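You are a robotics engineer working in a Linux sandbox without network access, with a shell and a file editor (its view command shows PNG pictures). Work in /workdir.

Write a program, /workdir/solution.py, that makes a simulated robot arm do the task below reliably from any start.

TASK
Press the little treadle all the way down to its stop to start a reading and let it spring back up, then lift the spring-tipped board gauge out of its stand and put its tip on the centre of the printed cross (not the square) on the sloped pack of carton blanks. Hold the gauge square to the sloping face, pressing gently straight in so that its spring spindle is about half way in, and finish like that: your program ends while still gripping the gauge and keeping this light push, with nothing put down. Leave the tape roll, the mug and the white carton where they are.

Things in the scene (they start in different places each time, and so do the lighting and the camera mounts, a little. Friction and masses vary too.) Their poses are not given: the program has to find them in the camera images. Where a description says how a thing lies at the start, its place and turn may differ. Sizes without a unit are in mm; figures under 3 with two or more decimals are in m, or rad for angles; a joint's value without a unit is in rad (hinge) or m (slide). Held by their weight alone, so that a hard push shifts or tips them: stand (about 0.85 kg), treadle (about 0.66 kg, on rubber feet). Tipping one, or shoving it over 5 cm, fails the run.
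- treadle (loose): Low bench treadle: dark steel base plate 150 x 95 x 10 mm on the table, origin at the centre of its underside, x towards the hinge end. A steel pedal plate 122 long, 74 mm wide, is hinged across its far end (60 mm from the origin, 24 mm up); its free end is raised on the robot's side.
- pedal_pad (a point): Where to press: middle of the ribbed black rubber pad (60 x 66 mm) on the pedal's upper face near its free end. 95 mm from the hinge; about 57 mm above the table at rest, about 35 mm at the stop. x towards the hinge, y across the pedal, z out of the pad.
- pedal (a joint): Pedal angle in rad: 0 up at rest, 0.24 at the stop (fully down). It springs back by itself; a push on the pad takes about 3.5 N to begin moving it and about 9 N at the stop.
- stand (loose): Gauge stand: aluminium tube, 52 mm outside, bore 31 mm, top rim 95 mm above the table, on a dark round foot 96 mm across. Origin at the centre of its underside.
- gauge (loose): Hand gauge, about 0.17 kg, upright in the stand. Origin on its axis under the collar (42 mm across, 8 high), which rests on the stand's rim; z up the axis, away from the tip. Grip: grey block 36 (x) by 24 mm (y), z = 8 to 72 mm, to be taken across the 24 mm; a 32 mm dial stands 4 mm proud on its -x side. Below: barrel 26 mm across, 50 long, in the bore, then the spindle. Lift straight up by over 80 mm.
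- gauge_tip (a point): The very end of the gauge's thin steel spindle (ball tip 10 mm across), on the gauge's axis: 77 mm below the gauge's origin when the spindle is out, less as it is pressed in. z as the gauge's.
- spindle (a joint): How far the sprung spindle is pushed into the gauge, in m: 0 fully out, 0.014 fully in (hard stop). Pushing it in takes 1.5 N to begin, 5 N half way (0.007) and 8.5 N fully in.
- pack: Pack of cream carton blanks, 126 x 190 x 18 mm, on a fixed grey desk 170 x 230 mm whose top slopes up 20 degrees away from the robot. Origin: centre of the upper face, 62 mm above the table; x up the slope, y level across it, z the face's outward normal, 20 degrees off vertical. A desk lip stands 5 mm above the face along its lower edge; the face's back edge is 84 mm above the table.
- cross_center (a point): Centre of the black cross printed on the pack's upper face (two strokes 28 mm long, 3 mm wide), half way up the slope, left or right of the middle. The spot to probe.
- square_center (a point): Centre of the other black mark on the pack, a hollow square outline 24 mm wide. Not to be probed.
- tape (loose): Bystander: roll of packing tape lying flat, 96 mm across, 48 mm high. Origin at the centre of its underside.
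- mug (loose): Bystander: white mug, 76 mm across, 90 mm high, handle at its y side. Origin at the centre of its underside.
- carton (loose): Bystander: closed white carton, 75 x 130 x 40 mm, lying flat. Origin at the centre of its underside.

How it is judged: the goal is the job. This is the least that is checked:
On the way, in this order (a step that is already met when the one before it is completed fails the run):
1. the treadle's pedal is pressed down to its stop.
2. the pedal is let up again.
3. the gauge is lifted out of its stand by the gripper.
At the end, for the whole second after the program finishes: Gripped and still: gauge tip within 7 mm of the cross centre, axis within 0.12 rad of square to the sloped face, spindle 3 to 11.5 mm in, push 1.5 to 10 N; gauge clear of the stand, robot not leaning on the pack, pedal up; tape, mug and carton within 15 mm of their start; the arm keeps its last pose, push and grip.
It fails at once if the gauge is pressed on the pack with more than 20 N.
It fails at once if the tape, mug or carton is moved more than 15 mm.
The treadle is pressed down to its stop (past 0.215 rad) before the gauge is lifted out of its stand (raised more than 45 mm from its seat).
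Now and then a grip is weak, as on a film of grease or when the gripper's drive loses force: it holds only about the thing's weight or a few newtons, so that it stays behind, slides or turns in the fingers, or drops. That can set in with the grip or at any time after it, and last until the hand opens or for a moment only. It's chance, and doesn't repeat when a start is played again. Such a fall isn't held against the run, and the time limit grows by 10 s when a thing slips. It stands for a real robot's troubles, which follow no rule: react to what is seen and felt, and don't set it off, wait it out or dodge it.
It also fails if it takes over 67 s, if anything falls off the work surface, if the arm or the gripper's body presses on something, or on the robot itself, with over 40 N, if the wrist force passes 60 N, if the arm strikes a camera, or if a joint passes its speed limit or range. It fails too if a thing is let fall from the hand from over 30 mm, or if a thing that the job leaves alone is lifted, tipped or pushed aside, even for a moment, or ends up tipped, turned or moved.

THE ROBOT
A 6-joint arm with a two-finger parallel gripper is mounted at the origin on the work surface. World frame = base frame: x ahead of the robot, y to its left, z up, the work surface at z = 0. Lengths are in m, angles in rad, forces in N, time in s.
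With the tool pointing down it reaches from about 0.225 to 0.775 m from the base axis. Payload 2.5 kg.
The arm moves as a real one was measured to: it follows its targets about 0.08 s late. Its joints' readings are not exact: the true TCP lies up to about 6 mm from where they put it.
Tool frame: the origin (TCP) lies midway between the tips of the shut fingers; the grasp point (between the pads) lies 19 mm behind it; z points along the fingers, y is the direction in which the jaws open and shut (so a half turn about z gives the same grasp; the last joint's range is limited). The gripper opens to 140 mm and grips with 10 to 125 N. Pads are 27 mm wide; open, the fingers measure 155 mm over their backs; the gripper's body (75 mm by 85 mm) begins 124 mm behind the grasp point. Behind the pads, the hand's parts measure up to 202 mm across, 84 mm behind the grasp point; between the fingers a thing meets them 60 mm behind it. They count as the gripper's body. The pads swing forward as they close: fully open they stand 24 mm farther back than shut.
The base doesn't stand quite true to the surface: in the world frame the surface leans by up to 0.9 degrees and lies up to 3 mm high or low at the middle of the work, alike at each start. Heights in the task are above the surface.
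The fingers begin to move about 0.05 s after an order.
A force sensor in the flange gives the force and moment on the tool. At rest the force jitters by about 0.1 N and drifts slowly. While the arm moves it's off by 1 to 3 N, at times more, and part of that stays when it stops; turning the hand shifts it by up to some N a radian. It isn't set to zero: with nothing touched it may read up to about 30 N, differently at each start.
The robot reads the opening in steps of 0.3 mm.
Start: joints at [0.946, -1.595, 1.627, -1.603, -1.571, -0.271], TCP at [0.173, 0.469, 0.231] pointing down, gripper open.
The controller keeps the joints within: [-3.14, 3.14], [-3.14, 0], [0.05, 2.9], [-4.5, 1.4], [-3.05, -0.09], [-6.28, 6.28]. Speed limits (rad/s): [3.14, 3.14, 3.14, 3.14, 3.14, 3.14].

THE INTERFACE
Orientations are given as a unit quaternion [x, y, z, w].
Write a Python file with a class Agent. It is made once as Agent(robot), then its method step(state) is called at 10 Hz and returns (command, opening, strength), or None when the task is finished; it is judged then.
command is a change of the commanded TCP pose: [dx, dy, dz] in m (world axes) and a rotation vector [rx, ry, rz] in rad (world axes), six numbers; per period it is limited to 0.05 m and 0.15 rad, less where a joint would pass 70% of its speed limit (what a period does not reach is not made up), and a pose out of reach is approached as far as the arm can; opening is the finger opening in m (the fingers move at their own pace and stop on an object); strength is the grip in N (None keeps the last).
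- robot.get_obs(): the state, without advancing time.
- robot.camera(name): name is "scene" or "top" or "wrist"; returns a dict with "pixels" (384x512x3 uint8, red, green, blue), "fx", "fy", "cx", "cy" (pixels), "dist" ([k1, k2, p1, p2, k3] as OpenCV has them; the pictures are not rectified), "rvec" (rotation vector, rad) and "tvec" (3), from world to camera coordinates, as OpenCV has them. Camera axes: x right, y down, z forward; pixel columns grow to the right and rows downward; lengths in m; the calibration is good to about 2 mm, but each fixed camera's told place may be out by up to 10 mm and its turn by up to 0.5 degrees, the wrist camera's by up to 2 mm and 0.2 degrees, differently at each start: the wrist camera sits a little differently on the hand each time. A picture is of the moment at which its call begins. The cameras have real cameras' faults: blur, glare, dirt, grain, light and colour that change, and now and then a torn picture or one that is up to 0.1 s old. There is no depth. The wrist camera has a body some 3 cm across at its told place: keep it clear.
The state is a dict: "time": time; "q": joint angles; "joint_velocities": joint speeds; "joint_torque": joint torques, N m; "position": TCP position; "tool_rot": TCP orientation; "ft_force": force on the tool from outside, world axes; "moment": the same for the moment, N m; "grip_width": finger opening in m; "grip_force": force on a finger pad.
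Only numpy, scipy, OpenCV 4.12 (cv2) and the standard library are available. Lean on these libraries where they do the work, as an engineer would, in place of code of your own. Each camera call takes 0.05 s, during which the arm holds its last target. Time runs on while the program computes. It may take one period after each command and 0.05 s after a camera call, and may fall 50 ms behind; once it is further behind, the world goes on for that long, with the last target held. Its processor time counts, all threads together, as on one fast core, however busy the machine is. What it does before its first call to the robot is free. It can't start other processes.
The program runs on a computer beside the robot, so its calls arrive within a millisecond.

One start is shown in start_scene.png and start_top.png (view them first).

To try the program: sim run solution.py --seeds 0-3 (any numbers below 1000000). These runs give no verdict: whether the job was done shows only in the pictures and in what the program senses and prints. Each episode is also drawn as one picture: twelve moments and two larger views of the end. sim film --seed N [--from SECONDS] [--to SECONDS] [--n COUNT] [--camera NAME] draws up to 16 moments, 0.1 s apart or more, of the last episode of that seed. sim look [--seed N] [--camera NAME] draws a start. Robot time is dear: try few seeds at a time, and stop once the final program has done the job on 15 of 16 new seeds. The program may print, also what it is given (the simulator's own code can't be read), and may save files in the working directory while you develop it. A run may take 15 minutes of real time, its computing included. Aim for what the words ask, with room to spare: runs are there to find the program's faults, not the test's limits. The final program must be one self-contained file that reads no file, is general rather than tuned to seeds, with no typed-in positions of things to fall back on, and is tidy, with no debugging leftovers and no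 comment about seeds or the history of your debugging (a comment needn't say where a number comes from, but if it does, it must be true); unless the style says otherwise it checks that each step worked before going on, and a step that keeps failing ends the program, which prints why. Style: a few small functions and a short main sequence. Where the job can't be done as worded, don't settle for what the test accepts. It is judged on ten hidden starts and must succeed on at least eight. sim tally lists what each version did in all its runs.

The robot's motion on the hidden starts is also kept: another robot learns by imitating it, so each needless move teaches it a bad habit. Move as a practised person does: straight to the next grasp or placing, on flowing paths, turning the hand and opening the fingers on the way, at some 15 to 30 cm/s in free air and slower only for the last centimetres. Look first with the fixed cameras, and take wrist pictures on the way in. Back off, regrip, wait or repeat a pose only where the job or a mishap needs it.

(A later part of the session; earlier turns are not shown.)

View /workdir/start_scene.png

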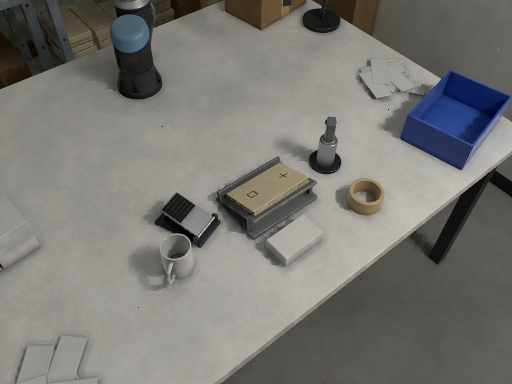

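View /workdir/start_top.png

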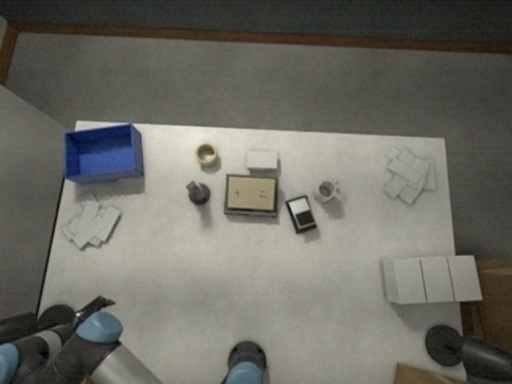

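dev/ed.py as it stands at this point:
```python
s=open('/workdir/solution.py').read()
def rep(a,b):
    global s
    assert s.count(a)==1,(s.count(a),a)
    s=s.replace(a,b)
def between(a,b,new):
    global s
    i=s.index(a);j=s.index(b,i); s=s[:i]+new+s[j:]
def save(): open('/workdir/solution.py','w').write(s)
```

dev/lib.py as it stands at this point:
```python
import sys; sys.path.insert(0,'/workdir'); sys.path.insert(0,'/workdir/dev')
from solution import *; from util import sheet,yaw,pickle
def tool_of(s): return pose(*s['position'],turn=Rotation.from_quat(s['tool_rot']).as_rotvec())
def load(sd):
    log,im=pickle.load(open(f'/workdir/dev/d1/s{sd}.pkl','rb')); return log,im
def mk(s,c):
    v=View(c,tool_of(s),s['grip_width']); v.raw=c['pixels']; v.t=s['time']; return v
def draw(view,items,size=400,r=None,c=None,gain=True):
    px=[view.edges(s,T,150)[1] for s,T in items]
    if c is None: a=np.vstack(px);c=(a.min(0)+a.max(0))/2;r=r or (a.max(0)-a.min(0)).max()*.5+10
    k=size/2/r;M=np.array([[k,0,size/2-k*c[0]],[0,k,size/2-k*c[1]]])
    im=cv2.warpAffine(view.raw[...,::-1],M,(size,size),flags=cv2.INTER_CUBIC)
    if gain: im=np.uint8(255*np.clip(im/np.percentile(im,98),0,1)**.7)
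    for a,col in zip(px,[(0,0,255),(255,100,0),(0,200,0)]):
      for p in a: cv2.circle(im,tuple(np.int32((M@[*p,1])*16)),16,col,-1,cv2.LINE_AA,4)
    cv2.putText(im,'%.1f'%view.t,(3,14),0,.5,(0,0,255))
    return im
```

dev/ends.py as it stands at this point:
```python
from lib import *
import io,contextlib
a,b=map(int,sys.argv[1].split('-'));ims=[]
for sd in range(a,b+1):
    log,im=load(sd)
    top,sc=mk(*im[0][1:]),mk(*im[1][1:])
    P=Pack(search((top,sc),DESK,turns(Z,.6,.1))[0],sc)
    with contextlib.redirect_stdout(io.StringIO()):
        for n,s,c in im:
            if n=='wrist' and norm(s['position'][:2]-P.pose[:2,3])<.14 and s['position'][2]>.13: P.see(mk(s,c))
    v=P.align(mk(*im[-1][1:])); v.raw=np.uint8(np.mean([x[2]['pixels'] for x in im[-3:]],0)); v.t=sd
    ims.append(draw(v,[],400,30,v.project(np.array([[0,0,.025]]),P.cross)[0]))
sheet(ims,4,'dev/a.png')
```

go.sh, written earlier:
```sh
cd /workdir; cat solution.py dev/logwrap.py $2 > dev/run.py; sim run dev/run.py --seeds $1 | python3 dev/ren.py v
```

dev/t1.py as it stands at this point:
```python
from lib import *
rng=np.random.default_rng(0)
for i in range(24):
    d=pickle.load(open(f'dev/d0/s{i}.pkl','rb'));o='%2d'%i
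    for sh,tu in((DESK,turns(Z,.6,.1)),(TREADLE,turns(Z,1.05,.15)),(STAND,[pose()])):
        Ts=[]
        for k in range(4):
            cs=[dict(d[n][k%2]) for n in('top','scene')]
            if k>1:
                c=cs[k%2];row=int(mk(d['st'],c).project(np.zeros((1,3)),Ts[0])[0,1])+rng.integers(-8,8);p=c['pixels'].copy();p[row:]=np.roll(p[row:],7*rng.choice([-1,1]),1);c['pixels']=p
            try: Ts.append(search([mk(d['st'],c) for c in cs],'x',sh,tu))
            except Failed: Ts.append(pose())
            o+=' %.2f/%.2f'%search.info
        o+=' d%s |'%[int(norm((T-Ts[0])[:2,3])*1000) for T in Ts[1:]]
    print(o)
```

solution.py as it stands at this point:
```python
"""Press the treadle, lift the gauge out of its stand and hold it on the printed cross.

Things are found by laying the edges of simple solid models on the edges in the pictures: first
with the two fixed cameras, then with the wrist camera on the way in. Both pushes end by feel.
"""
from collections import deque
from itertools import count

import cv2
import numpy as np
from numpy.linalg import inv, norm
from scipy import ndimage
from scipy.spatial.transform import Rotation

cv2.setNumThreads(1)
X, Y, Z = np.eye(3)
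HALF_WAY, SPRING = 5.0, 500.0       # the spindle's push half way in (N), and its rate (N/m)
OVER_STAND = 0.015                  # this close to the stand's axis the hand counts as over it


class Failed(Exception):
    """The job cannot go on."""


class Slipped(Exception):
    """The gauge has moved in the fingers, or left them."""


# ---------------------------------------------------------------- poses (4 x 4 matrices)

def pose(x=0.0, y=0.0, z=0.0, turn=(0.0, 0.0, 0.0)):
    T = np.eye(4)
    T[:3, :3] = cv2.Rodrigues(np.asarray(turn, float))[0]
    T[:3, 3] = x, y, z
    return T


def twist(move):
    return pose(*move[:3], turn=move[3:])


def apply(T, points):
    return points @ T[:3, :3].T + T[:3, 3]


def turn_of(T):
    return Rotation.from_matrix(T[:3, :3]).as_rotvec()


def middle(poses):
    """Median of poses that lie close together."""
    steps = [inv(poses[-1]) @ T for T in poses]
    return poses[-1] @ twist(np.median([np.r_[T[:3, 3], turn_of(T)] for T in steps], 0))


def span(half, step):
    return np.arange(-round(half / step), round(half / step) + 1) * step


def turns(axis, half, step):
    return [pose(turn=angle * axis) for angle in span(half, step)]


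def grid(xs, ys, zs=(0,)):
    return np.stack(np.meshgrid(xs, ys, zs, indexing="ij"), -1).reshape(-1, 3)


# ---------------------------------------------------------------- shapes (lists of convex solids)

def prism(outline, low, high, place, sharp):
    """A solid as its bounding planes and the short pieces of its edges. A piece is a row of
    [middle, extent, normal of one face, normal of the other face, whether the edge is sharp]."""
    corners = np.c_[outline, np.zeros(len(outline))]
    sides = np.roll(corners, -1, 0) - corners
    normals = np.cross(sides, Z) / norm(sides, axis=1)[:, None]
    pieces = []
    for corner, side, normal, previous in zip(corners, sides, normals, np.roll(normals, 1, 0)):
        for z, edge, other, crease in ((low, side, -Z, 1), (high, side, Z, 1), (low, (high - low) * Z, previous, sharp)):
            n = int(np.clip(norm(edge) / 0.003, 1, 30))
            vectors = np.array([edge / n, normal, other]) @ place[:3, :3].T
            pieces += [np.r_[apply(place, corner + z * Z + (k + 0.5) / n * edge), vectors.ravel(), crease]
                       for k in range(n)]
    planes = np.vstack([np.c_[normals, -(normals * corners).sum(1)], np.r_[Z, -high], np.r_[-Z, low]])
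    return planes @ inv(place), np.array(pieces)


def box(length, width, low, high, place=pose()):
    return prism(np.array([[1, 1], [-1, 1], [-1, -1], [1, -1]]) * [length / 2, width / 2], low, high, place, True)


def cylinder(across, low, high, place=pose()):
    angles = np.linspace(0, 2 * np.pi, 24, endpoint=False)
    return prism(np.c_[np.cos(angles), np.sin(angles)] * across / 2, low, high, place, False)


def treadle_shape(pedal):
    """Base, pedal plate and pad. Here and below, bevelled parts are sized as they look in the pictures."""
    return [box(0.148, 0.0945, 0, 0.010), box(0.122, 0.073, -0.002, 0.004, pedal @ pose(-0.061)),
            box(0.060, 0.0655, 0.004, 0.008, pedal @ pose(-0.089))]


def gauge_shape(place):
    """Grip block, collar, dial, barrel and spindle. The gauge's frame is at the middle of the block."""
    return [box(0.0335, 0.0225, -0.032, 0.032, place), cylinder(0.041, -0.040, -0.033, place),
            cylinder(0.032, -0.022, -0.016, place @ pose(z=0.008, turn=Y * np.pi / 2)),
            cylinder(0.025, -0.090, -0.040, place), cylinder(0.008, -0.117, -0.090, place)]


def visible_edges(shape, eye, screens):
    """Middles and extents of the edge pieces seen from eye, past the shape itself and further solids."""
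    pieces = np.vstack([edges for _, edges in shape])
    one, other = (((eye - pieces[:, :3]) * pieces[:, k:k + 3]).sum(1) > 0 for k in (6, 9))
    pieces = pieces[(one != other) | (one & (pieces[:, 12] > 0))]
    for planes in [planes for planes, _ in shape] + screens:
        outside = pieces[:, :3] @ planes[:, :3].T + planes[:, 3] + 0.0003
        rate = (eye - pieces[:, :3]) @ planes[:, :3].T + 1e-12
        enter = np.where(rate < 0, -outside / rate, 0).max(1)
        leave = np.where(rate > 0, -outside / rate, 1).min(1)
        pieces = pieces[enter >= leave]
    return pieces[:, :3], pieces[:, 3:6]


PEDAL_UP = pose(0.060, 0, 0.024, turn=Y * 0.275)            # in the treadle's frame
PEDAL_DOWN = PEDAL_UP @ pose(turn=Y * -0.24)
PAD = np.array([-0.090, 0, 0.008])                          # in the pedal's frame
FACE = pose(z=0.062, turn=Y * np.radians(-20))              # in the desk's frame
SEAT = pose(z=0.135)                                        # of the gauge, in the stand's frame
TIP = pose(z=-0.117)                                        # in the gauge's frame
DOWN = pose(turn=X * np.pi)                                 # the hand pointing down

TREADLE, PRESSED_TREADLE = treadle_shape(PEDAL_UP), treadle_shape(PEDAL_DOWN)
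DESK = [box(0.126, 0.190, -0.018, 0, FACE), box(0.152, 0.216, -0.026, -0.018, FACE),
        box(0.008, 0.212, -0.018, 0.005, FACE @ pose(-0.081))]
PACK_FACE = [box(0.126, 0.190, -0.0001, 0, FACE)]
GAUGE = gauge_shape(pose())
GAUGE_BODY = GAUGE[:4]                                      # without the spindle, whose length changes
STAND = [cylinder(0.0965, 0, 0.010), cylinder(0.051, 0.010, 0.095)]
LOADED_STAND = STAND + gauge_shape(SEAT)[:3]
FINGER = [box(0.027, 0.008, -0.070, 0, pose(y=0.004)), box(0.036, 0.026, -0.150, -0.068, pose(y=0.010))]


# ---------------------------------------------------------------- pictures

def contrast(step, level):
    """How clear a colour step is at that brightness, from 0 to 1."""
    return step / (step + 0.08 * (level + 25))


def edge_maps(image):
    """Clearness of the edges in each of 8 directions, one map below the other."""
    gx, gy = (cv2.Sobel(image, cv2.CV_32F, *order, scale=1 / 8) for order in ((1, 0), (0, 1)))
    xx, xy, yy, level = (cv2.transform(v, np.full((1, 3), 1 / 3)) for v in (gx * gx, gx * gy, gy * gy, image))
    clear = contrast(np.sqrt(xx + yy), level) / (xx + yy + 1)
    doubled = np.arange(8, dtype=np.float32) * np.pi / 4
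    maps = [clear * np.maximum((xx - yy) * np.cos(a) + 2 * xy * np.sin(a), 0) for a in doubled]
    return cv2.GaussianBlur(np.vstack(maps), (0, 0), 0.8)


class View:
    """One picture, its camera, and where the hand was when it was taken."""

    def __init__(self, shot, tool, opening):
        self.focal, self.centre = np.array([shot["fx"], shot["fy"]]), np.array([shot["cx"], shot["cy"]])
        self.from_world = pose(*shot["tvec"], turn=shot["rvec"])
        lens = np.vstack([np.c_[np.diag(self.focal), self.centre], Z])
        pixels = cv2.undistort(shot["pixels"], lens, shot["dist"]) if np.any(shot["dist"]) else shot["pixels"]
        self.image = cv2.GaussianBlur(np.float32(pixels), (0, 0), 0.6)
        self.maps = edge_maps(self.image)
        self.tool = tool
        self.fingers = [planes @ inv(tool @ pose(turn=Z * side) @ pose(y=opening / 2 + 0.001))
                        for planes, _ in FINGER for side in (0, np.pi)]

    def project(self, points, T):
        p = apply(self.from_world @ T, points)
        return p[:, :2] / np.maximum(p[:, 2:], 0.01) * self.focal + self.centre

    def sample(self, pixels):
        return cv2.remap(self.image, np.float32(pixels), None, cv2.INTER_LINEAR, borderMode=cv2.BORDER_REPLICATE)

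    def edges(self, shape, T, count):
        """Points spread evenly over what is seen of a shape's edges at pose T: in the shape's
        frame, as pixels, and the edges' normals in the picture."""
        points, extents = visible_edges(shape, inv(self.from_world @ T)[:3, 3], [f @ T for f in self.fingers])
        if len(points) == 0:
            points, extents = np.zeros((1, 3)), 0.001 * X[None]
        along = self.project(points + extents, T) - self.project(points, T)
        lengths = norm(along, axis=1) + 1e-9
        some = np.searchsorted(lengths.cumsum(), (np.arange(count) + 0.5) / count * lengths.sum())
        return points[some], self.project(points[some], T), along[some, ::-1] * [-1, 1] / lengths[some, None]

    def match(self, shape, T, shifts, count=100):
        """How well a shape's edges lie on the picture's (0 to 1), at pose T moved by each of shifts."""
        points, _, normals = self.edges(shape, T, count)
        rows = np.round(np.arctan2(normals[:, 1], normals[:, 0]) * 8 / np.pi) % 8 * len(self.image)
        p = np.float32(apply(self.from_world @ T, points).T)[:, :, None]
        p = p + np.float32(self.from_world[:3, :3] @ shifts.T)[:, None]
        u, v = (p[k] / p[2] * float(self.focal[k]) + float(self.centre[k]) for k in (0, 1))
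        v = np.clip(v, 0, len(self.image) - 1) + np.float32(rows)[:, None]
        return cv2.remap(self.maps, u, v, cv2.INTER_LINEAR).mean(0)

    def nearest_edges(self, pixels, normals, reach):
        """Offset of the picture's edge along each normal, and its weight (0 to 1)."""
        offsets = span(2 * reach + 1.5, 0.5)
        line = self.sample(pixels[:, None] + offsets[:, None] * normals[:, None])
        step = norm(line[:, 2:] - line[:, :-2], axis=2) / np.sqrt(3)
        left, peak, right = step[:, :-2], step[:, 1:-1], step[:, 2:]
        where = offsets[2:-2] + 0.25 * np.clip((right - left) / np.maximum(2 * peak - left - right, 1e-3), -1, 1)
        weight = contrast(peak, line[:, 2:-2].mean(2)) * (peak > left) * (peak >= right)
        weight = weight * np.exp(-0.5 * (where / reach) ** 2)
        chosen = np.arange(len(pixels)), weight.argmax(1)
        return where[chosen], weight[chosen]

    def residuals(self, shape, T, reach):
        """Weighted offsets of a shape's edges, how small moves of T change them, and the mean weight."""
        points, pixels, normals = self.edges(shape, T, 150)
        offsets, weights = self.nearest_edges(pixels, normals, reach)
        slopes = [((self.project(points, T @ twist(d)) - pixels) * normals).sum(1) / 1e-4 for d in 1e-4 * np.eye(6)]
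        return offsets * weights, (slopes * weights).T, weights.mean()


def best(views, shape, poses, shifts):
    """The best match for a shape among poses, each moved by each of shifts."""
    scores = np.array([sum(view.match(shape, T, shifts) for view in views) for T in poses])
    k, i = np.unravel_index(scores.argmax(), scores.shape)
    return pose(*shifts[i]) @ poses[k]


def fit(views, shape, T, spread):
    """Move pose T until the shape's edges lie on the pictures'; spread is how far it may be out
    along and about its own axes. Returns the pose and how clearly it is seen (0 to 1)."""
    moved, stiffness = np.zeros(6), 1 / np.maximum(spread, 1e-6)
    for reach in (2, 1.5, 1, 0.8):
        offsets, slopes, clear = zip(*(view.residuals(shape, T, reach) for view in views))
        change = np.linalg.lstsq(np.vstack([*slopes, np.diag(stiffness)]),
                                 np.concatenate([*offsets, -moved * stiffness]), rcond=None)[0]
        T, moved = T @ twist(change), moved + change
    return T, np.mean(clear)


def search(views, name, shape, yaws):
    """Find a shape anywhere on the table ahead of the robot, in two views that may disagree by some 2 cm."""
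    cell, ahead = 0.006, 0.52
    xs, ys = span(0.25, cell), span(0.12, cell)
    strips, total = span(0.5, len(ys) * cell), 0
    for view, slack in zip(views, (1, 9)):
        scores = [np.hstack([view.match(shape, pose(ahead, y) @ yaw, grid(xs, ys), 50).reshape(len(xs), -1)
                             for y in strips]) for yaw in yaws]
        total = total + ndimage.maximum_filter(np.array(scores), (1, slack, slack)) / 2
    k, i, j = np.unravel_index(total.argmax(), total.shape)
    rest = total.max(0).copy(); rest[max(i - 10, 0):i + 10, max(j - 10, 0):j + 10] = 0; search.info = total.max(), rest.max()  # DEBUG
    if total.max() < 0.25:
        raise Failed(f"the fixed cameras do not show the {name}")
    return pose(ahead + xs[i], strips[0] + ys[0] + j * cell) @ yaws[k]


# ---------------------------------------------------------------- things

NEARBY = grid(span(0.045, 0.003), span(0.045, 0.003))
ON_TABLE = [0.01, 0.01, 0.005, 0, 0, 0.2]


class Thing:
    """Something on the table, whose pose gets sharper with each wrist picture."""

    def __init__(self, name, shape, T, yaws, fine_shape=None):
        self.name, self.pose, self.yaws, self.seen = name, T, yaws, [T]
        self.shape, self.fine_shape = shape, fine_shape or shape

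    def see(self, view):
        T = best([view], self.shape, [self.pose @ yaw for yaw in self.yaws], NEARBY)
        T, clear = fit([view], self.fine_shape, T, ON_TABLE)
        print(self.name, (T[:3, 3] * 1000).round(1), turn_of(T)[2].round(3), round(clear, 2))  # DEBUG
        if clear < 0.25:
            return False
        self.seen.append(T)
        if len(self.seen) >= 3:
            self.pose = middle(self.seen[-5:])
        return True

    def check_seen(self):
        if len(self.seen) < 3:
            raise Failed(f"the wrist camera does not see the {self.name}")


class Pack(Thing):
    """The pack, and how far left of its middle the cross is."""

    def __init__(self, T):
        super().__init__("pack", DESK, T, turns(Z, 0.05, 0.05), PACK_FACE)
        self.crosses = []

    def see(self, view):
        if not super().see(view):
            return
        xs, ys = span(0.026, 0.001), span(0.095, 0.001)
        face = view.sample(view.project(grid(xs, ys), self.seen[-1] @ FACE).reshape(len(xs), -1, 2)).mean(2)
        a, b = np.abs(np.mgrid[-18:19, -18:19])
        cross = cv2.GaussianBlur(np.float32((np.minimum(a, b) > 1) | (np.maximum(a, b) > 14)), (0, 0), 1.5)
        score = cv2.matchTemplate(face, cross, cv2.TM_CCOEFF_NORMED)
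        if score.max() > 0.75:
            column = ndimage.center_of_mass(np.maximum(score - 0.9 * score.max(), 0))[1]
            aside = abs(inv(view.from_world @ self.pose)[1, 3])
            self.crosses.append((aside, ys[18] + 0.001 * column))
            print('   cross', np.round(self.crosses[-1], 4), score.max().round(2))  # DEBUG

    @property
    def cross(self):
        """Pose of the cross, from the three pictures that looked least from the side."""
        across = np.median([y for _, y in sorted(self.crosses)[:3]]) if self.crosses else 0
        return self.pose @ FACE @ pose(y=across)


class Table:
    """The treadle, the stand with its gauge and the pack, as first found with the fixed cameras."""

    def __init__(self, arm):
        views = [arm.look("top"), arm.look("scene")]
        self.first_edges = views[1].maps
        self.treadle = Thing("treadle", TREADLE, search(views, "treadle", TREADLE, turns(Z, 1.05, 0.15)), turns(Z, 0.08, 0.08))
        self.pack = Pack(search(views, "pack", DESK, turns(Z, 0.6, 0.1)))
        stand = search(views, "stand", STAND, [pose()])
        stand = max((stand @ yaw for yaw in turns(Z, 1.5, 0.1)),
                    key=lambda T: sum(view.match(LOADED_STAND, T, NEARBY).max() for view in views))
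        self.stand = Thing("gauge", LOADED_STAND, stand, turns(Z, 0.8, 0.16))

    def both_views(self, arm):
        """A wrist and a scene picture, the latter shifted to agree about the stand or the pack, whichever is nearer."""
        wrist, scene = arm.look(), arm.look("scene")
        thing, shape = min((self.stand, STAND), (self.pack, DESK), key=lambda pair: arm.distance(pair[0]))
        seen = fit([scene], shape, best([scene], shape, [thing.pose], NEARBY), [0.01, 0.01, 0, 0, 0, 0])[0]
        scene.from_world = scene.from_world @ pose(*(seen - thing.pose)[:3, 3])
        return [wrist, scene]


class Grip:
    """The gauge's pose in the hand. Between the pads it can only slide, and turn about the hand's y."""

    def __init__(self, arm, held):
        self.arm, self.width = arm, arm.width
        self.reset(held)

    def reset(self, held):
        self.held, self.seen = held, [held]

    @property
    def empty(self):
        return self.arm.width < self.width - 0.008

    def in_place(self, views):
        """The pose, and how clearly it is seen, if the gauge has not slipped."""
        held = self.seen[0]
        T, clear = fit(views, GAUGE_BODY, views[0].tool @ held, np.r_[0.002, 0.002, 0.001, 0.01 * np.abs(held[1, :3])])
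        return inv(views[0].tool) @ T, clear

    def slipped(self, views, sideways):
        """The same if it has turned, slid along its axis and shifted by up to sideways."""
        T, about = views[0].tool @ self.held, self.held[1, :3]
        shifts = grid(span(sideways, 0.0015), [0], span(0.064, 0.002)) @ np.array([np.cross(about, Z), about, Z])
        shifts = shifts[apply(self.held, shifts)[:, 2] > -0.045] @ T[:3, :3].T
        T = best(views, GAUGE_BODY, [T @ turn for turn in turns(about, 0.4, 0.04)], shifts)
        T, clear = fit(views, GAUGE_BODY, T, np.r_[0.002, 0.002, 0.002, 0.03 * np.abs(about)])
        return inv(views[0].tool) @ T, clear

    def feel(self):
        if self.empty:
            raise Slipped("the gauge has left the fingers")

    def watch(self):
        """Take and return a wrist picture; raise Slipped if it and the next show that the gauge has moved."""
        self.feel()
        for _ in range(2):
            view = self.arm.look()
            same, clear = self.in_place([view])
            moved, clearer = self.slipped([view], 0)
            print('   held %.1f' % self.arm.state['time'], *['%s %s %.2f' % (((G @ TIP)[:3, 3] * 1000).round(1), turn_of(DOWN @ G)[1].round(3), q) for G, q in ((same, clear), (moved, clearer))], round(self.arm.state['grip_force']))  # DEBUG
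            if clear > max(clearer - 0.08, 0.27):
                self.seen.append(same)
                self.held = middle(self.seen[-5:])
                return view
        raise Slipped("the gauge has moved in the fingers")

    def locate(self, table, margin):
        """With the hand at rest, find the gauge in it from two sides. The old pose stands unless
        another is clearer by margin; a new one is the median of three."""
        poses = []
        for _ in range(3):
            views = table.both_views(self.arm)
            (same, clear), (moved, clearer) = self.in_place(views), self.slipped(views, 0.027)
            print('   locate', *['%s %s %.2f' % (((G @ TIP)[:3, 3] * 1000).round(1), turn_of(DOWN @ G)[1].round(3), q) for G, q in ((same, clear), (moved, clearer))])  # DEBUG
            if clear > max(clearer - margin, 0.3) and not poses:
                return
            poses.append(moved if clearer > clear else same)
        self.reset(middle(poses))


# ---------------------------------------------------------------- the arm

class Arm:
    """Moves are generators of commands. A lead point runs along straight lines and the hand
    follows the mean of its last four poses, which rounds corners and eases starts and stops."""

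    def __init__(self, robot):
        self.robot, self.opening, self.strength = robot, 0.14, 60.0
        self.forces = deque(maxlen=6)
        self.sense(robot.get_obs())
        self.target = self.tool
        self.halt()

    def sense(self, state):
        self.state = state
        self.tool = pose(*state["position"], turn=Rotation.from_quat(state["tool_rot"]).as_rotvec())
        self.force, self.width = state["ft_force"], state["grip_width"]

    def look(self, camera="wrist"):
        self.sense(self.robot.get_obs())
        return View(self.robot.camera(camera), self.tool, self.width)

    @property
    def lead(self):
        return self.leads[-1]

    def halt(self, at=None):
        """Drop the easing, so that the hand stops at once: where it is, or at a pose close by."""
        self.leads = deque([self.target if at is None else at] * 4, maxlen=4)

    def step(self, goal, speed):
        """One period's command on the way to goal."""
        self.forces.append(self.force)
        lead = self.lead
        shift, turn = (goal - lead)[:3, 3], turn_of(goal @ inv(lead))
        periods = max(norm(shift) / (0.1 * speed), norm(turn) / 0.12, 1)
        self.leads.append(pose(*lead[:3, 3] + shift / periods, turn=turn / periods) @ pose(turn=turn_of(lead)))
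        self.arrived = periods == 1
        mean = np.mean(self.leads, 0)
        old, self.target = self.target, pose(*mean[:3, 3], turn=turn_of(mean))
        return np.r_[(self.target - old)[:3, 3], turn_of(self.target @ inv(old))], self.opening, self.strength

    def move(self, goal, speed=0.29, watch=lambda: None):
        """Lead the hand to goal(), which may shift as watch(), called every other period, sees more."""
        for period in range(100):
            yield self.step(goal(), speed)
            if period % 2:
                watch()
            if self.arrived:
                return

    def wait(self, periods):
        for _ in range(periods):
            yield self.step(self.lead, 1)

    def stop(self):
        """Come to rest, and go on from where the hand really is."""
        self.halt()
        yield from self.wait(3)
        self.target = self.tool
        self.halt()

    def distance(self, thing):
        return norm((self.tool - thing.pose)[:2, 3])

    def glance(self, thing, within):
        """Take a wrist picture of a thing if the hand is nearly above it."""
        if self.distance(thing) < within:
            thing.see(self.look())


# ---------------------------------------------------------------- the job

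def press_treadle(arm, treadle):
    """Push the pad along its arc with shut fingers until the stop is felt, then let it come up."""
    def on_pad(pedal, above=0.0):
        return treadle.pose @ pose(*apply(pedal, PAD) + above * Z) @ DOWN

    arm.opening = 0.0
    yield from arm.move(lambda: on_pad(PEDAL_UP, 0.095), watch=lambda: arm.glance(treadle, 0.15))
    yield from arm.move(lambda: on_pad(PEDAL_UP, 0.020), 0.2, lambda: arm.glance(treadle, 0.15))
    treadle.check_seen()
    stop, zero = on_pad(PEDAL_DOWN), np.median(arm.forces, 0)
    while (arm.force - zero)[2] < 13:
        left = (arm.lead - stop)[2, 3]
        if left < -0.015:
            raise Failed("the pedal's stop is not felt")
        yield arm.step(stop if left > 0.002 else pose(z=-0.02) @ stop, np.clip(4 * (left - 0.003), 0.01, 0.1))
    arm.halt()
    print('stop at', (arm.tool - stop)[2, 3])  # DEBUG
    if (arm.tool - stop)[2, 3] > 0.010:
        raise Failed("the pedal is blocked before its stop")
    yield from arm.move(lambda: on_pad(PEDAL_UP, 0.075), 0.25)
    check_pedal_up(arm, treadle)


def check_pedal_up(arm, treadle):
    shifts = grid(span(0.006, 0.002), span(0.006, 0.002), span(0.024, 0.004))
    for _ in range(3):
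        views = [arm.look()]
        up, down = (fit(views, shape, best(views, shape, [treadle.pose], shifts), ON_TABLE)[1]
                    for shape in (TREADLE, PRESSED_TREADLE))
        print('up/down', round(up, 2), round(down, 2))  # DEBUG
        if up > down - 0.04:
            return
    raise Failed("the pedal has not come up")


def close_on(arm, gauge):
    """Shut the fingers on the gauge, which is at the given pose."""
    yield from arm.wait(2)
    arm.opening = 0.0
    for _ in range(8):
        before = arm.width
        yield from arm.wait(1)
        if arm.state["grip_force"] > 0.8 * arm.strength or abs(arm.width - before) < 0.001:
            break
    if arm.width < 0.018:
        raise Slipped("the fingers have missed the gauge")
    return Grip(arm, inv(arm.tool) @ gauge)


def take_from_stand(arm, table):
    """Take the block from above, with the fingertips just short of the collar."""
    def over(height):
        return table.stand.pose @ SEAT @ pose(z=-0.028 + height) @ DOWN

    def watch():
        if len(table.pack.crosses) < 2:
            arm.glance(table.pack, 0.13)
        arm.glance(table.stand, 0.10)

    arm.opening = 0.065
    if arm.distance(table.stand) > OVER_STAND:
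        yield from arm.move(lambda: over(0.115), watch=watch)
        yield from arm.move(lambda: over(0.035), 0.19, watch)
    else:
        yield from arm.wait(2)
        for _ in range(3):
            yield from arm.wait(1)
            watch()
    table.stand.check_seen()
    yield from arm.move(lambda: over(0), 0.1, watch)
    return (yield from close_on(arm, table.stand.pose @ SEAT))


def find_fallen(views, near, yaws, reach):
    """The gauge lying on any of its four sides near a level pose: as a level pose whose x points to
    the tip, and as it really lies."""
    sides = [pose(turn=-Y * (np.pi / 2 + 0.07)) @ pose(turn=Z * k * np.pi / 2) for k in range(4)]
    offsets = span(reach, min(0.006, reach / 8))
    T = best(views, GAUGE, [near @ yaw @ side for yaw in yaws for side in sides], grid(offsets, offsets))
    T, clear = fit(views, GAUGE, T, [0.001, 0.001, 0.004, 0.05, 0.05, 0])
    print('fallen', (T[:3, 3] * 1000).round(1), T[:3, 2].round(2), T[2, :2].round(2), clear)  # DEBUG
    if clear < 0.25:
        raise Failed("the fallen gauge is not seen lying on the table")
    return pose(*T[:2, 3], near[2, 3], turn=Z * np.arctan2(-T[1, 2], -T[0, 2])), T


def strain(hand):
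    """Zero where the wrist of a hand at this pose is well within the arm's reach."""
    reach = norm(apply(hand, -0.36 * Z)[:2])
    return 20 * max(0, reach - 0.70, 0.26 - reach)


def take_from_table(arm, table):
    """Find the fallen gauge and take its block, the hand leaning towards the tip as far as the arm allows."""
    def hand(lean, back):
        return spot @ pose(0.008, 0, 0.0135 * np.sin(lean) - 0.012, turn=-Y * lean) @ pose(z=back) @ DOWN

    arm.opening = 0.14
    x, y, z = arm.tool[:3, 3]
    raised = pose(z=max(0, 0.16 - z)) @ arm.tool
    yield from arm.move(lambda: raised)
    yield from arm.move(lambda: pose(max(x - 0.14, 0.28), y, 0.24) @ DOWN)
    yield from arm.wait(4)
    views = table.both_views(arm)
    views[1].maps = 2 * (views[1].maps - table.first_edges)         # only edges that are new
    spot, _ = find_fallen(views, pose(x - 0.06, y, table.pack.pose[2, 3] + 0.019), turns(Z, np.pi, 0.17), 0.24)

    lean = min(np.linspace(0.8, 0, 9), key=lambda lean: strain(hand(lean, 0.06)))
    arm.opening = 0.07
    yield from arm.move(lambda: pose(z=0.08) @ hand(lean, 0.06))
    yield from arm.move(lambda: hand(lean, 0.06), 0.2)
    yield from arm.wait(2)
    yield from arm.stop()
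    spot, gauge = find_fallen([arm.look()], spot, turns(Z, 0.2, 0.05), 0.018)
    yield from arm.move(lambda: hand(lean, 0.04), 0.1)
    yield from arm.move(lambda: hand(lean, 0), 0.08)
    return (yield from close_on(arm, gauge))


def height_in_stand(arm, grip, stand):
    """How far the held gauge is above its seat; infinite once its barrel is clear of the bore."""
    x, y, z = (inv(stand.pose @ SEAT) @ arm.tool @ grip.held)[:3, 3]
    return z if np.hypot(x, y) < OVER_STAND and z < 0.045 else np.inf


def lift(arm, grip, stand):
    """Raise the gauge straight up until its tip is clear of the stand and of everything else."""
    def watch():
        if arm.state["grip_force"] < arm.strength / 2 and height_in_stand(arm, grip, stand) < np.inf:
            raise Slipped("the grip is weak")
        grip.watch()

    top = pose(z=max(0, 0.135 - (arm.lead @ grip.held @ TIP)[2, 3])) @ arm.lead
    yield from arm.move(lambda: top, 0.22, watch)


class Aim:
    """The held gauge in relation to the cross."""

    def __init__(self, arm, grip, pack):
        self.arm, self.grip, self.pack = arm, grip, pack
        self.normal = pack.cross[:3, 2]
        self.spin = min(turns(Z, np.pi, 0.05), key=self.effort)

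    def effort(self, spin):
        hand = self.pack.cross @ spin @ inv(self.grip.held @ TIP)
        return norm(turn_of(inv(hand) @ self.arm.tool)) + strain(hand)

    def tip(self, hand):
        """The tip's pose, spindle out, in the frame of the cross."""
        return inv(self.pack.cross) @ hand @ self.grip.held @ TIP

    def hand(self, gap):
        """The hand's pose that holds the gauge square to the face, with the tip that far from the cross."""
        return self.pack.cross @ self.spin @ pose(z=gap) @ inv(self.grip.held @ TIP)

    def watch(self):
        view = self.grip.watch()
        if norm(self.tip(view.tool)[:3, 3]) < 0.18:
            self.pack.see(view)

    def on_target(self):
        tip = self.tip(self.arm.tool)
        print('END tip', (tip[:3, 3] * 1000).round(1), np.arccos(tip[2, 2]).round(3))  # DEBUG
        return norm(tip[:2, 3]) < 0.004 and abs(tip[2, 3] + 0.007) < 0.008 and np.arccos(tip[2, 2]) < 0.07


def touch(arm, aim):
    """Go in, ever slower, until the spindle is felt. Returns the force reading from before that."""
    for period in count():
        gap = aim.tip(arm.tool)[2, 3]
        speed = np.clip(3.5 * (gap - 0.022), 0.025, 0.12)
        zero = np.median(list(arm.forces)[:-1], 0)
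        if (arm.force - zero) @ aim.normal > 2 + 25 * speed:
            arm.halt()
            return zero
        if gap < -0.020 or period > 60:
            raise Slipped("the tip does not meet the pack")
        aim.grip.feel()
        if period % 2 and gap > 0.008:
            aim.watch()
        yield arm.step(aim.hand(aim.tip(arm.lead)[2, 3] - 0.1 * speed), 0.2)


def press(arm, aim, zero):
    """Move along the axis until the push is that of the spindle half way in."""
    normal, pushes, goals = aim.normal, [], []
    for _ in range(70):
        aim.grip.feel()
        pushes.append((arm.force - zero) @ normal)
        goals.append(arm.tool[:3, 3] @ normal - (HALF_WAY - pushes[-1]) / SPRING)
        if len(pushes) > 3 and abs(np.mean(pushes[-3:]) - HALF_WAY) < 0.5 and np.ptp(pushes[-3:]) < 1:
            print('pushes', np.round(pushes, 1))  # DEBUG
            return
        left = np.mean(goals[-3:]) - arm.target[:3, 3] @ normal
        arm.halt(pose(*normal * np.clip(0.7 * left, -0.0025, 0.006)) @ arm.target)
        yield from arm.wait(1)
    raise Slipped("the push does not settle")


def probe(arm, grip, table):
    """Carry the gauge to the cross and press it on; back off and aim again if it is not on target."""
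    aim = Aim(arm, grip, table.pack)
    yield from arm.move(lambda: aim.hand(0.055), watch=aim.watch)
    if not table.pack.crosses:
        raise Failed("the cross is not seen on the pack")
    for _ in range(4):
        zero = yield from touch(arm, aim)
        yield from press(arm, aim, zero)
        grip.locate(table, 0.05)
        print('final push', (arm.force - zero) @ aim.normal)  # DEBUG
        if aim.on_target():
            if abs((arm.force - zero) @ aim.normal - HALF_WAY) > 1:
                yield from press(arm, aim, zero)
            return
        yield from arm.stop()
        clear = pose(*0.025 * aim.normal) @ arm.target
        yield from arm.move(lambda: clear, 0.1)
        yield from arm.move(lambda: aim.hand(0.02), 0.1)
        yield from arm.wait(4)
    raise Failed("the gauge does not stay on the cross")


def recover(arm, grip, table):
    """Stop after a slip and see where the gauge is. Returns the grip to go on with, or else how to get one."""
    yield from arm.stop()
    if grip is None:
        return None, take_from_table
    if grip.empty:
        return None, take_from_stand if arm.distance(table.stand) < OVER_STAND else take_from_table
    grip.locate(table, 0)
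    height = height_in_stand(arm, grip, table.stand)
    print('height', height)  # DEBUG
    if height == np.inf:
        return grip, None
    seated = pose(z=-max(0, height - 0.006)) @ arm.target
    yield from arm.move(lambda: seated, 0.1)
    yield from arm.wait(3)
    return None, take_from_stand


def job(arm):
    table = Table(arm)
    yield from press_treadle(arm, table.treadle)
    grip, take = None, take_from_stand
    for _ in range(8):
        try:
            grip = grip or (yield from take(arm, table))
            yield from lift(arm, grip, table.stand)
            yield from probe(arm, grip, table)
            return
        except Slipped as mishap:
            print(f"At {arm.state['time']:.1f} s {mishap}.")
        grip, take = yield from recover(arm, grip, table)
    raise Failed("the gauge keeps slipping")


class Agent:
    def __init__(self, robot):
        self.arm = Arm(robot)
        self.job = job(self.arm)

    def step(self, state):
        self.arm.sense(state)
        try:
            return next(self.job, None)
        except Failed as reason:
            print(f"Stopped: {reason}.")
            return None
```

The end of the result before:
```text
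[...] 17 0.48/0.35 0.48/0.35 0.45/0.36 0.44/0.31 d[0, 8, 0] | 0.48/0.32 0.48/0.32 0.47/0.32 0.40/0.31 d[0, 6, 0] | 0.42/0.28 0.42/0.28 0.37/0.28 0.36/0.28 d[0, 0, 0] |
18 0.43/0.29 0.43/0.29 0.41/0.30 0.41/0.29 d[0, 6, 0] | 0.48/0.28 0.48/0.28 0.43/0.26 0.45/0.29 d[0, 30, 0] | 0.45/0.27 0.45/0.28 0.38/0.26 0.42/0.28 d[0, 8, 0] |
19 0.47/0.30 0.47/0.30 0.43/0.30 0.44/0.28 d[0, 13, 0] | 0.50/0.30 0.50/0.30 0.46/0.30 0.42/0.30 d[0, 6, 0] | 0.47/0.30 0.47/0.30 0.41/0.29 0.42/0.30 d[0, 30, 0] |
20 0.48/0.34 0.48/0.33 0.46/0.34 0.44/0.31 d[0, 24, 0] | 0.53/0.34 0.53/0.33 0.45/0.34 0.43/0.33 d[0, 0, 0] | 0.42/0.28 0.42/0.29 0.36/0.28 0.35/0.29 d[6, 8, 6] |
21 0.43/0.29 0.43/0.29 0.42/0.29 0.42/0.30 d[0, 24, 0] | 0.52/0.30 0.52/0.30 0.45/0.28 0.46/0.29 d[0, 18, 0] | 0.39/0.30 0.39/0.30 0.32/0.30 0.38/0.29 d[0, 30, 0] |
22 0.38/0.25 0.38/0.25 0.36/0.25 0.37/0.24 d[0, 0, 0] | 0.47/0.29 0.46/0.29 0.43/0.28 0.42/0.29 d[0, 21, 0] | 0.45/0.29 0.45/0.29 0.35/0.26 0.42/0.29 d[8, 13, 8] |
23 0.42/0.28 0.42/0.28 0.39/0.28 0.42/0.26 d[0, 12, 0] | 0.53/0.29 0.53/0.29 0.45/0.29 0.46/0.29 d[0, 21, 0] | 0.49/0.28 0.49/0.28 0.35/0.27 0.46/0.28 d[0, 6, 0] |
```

```bash
cd /workdir/dev; python3 - <<'E'
from ed import *
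between("def search(","# ---------------------------------------------------------------- things",'''def search(views, name, shape, yaws, taken=()):
    """Find a shape anywhere on the table ahead of the robot, in two views that may disagree by
    some 2 cm. taken lists circles (pose, radius) where it cannot be."""
    cell, ahead = 0.006, 0.52
    xs, ys = span(0.25, cell), span(0.12, cell)
    strips, total = span(0.5, len(ys) * cell), 0
    for view, slack in zip(views, (1, 9)):
        scores = [np.hstack([view.match(shape, pose(ahead, y) @ yaw, grid(xs, ys), 50).reshape(len(xs), -1)
                             for y in strips]) for yaw in yaws]
        total = total + ndimage.maximum_filter(np.array(scores), (1, slack, slack)) / 2
    places = grid(ahead + xs, (strips[:, None] + ys).ravel())
    total = total.reshape(len(yaws), -1)
    for T, radius in taken:
        total[:, norm(places - T[:3, 3], axis=1) < radius] = 0
    k, i = np.unravel_index(total.argmax(), total.shape)
    search.info = total.max(), total[:, norm(places - places[i], axis=1) > .06].max()  # DEBUG
    if total.max() < 0.25:
        raise Failed(f"the fixed cameras do not show the {name}")
    return pose(*places[i]) @ yaws[k]


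''')
between('        self.treadle = Thing(','        stand = max(','''        desk = search(views, "pack", DESK, turns(Z, 0.6, 0.1))
        treadle = search(views, "treadle", TREADLE, turns(Z, 1.05, 0.15), [(desk, 0.14)])
        stand = search(views, "stand", STAND, [pose()], [(desk, 0.14), (treadle, 0.09)])
''')
rep('''        self.stand = Thing("gauge", LOADED_STAND, stand, turns(Z, 0.8, 0.16))
''','''        self.pack = Pack(desk)
        self.treadle = Thing("treadle", TREADLE, treadle, turns(Z, 0.08, 0.08))
        self.stand = Thing("gauge", LOADED_STAND, stand, turns(Z, 0.8, 0.16))
''')
save()
E
cd ..; cat > dev/t2.py <<'E'
from lib import *
for i in range(24):
    d=pickle.load(open(f'dev/d0/s{i}.pkl','rb'));V=[mk(d['st'],d[n][1]) for n in('top','scene')]
    a=search(V,'',DESK,turns(Z,.6,.1));o=search.info
    b=search(V,'',TREADLE,turns(Z,1.05,.15),[(a,.14)]);o+=search.info
    c=search(V,'',STAND,[pose()],[(a,.14),(b,.09)]);o+=search.info
    print(i,np.round(o,2),norm((a-b)[:2,3]).round(2),norm((a-c)[:2,3]).round(2))
E
python3 dev/t2.py
bash dev/go.sh 6-11 dev/drop.py | grep -v -E '^    (treadle|gauge|pack|   cross|stand|   held|up/|stop at)'; python3 dev/ends.py 6-11
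```

View /workdir/dev/a.png

```text
0 [0.43 0.29 0.39 0.26 0.47 0.27] 0.33 0.37
1 [0.43 0.3  0.49 0.32 0.41 0.23] 0.33 0.29
2 [0.45 0.32 0.53 0.29 0.45 0.29] 0.29 0.34
3 [0.44 0.31 0.53 0.31 0.46 0.24] 0.27 0.35
4 [0.44 0.28 0.54 0.26 0.4  0.22] 0.4 0.29
5 [0.48 0.36 0.51 0.27 0.4  0.3 ] 0.46 0.23
6 [0.49 0.33 0.52 0.28 0.45 0.24] 0.41 0.23
7 [0.42 0.27 0.55 0.31 0.5  0.23] 0.24 0.37
8 [0.47 0.33 0.55 0.33 0.5  0.23] 0.27 0.24
9 [0.45 0.32 0.46 0.26 0.47 0.3 ] 0.44 0.33
10 [0.48 0.31 0.47 0.27 0.43 0.26] 0.51 0.28
11 [0.44 0.31 0.51 0.27 0.34 0.2 ] 0.5 0.35
12 [0.42 0.29 0.53 0.34 0.44 0.23] 0.31 0.39
13 [0.47 0.37 0.5  0.28 0.52 0.28] 0.25 0.32
14 [0.42 0.27 0.53 0.3  0.52 0.25] 0.27 0.38
15 [0.49 0.31 0.5  0.26 0.42 0.25] 0.28 0.28
16 [0.42 0.28 0.52 0.32 0.43 0.21] 0.3 0.28
17 [0.48 0.35 0.48 0.3  0.42 0.28] 0.42 0.35
18 [0.43 0.29 0.48 0.28 0.45 0.19] 0.46 0.22
19 [0.47 0.33 0.5  0.27 0.47 0.22] 0.37 0.38
20 [0.48 0.32 0.53 0.33 0.42 0.25] 0.22 0.41
21 [0.43 0.3  0.52 0.3  0.39 0.23] 0.34 0.26
22 [0.38 0.27 0.46 0.26 0.45 0.26] 0.26 0.38
23 [0.42 0.28 0.53 0.28 0.49 0.24] 0.3 0.38
seed 6: ran (23.91 s, 3.06 s of it while the program computed)
  peaks (forces smoothed over 0.04 s; joint_speed as a share of its limit): {'wrist_N': 19.57, 'joint_speed': 0.54}
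  printed:
    DROP AT 11.521250164635955
    At 12.1 s the gauge has left the fingers.
    fallen [ 450.9 -127.1   26.3] [-0.98 -0.2  -0.06] [ 1. -0.] 0.39551791657988766
    fallen [ 442.8 -127.5   26.9] [-0.96 -0.29 -0.05] [1. 0.] 0.4309315624246603
    pushes [3.5 3.8 4.4 4.2 4.6 5.1]
       locate [88.6  0.6 64.1] -0.915 0.51 [88.   0.6 65. ] -0.903 0.52
    final push 5.187056775512712
    END tip [-0.1 -0.  -8. ] 0.0
seed 7: ran (26.33 s, 4.13 s of it while the program computed)
  peaks (forces smoothed over 0.04 s; joint_speed as a share of its limit): {'wrist_N': 16.85, 'joint_speed': 0.58}
  printed:
    DROP AT 12.82117765600385
    At 13.3 s the gauge has moved in the fingers.
    fallen [ 443.6 -160.9   25.3] [ 0.12 -0.99 -0.04] [1. 0.] 0.4637738900900473
    fallen [ 443.9 -169.7   25.4] [ 0.11 -0.99 -0.03] [1. 0.] 0.5011276795735912
    pushes [2.9 4.  4.6 4.4 4.5]
       locate [81.1  0.1 73.9] -0.806 0.46 [80.7  0.1 76.9] -0.782 0.46
    final push 4.592567090522789
    END tip [-0.1 -0.1 -3.8] 0.0
seed 8: ran (23.83 s, 3.68 s of it while the program computed)
  peaks (forces smoothed over 0.04 s; joint_speed as a share of its limit): {'wrist_N': 20.43, 'joint_speed': 0.69}
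  printed:
    DROP AT 11.205485122036862
    At 11.6 s the gauge has moved in the fingers.
    fallen [286.5 206.8  24.4] [-0.86  0.51 -0.09] [-0.  1.] 0.3697491195481237
    fallen [274.6 218.4  23.9] [-0.85  0.52 -0.09] [-0.  1.] 0.4698578318503144
    pushes [3.6 4.6 4.8 4.7]
       locate [85.9 -0.5 66.6] -0.678 0.50 [85.  -0.4 74.7] -0.648 0.49
    final push 5.088887480723407
    END tip [ 0.2  0.  -1.3] 0.0
seed 9: ran (28.86 s, 4.36 s of it while the program computed)
  peaks (forces smoothed over 0.04 s; joint_speed as a share of its limit): {'wrist_N': 26.56, 'joint_speed': 0.48}
  printed:
    DROP AT 11.852048908848925
    At 12.5 s the gauge has moved in the fingers.
    fallen [253.    1.7  24.6] [ 0.92  0.4  -0.06] [ 0. -1.] 0.3309980782285157
    fallen [240.    5.8  23.8] [ 0.87  0.48 -0.08] [-0.  1.] 0.4465144714748156
    At 21.5 s the gauge has moved in the fingers.
       locate [80.7  1.2 77.2] -0.66 0.52 [81.9  1.7 78.3] -0.687 0.56
       locate [80.7  1.2 77.2] -0.66 0.53 [81.9  1.7 78.3] -0.687 0.56
       locate [80.8  1.1 77.2] -0.66 0.52 [81.9  1.7 78.3] -0.687 0.56
    height inf
    pushes [2.7 3.1 4.4 5.  5.7 5.5]
       locate [82.   1.7 77.9] -0.685 0.52 [81.4  1.7 78.5] -0.677 0.52
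    final push 5.1349593525293855
    END tip [ 0.1 -0.  -8.2] 0.0
seed 10: ran (23.79 s, 2.99 s of it while the program computed)
  peaks (forces smoothed over 0.04 s; joint_speed as a share of its limit): {'wrist_N': 19.5, 'joint_speed': 0.39}
  printed:
    DROP AT 10.981217886468471
    At 11.4 s the gauge has moved in the fingers.
    fallen [ 378.8 -113.3   23.4] [-0.79  0.61 -0.09] [ 1. -0.] 0.3894602415213738
    fallen [ 379. -110.   23.] [-0.82  0.57 -0.06] [1. 0.] 0.5262395694196098
    pushes [3.5 3.1 4.2 4.5 4.8]
       locate [107.6  -0.4  20.9] -1.322 0.51 [107.6  -0.4  21.6] -1.317 0.51
    final push 4.919092021881802
    END tip [-0.2  0.1 -7. ] 0.0
seed 11: ran (30.36 s, 3.96 s of it while the program computed)
  peaks (forces smoothed over 0.04 s; joint_speed as a share of its limit): {'wrist_N': 15.79, 'joint_speed': 0.67}
  printed:
    At 9.0 s the grip is weak.
       locate [ 0.7 -1.  89. ] 0.003 0.27 [ -4.6   0.4 103.6] 0.033 0.43
       locate [ 0.8 -0.8 88.9] 0.002 0.27 [ -5.8   0.3 105.1] 0.036 0.43
       locate [ 0.8 -0.9 89. ] 0.002 0.28 [ -5.7   0.3 104.9] 0.035 0.44
    height -6.790949166511628e-05
    DROP AT 13.16374879543551
    At 13.7 s the gauge has moved in the fingers.
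    fallen [ 370.  -252.4   22.9] [-0.98 -0.19 -0.05] [0. 1.] 0.4103178176803495
    fallen [ 356.1 -259.3   23.5] [-0.96 -0.26 -0.12] [0.   0.99] 0.4994649717260023
    pushes [2.6 2.9 4.  5.  5.2 6.  6.2 5.3 5.3 5. ]
       locate [88.7  0.3 66.6] -0.697 0.39 [83.3  0.6 82.3] -0.64 0.45
       locate [88.7  0.2 66.6] -0.697 0.39 [83.1  0.6 82.5] -0.639 0.45
       locate [88.7  0.2 66.6] -0.697 0.42 [84.9  0.6 80. ] -0.646 0.47
    final push 4.557317291185122
    END tip [-14.    4.3  -8.3] 0.063
    pushes [3.5 3.6 4.2 4.1 5.1 4.8]
       locate [83.6  0.8 82.1] -0.641 0.47 [95.   1.2 78.2] -0.832 0.49
    final push 4.892209650035104
    END tip [ 0.  -0.1 -6.6] 0.0
seed 6 drawn, picture: /workdir/pics/film_49_6.png
seed 7 drawn, picture: /workdir/pics/film_49_7.png
seed 8 drawn, picture: /workdir/pics/film_49_8.png
seed 9 drawn, picture: /workdir/pics/film_49_9.png
seed 10 drawn, picture: /workdir/pics/film_49_10.png
seed 11 drawn, picture: /workdir/pics/film_49_11.png
6 run
Traceback (most recent call last):
  File "/workdir/dev/ends.py", line 7, in <module>
    P=Pack(search((top,sc),DESK,turns(Z,.6,.1))[0],sc)
           ~~~~~~^^^^^^^^^^^^^^^^^^^^^^^^^^^^^^
TypeError: search() missing 1 required positional argument: 'yaws'
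```

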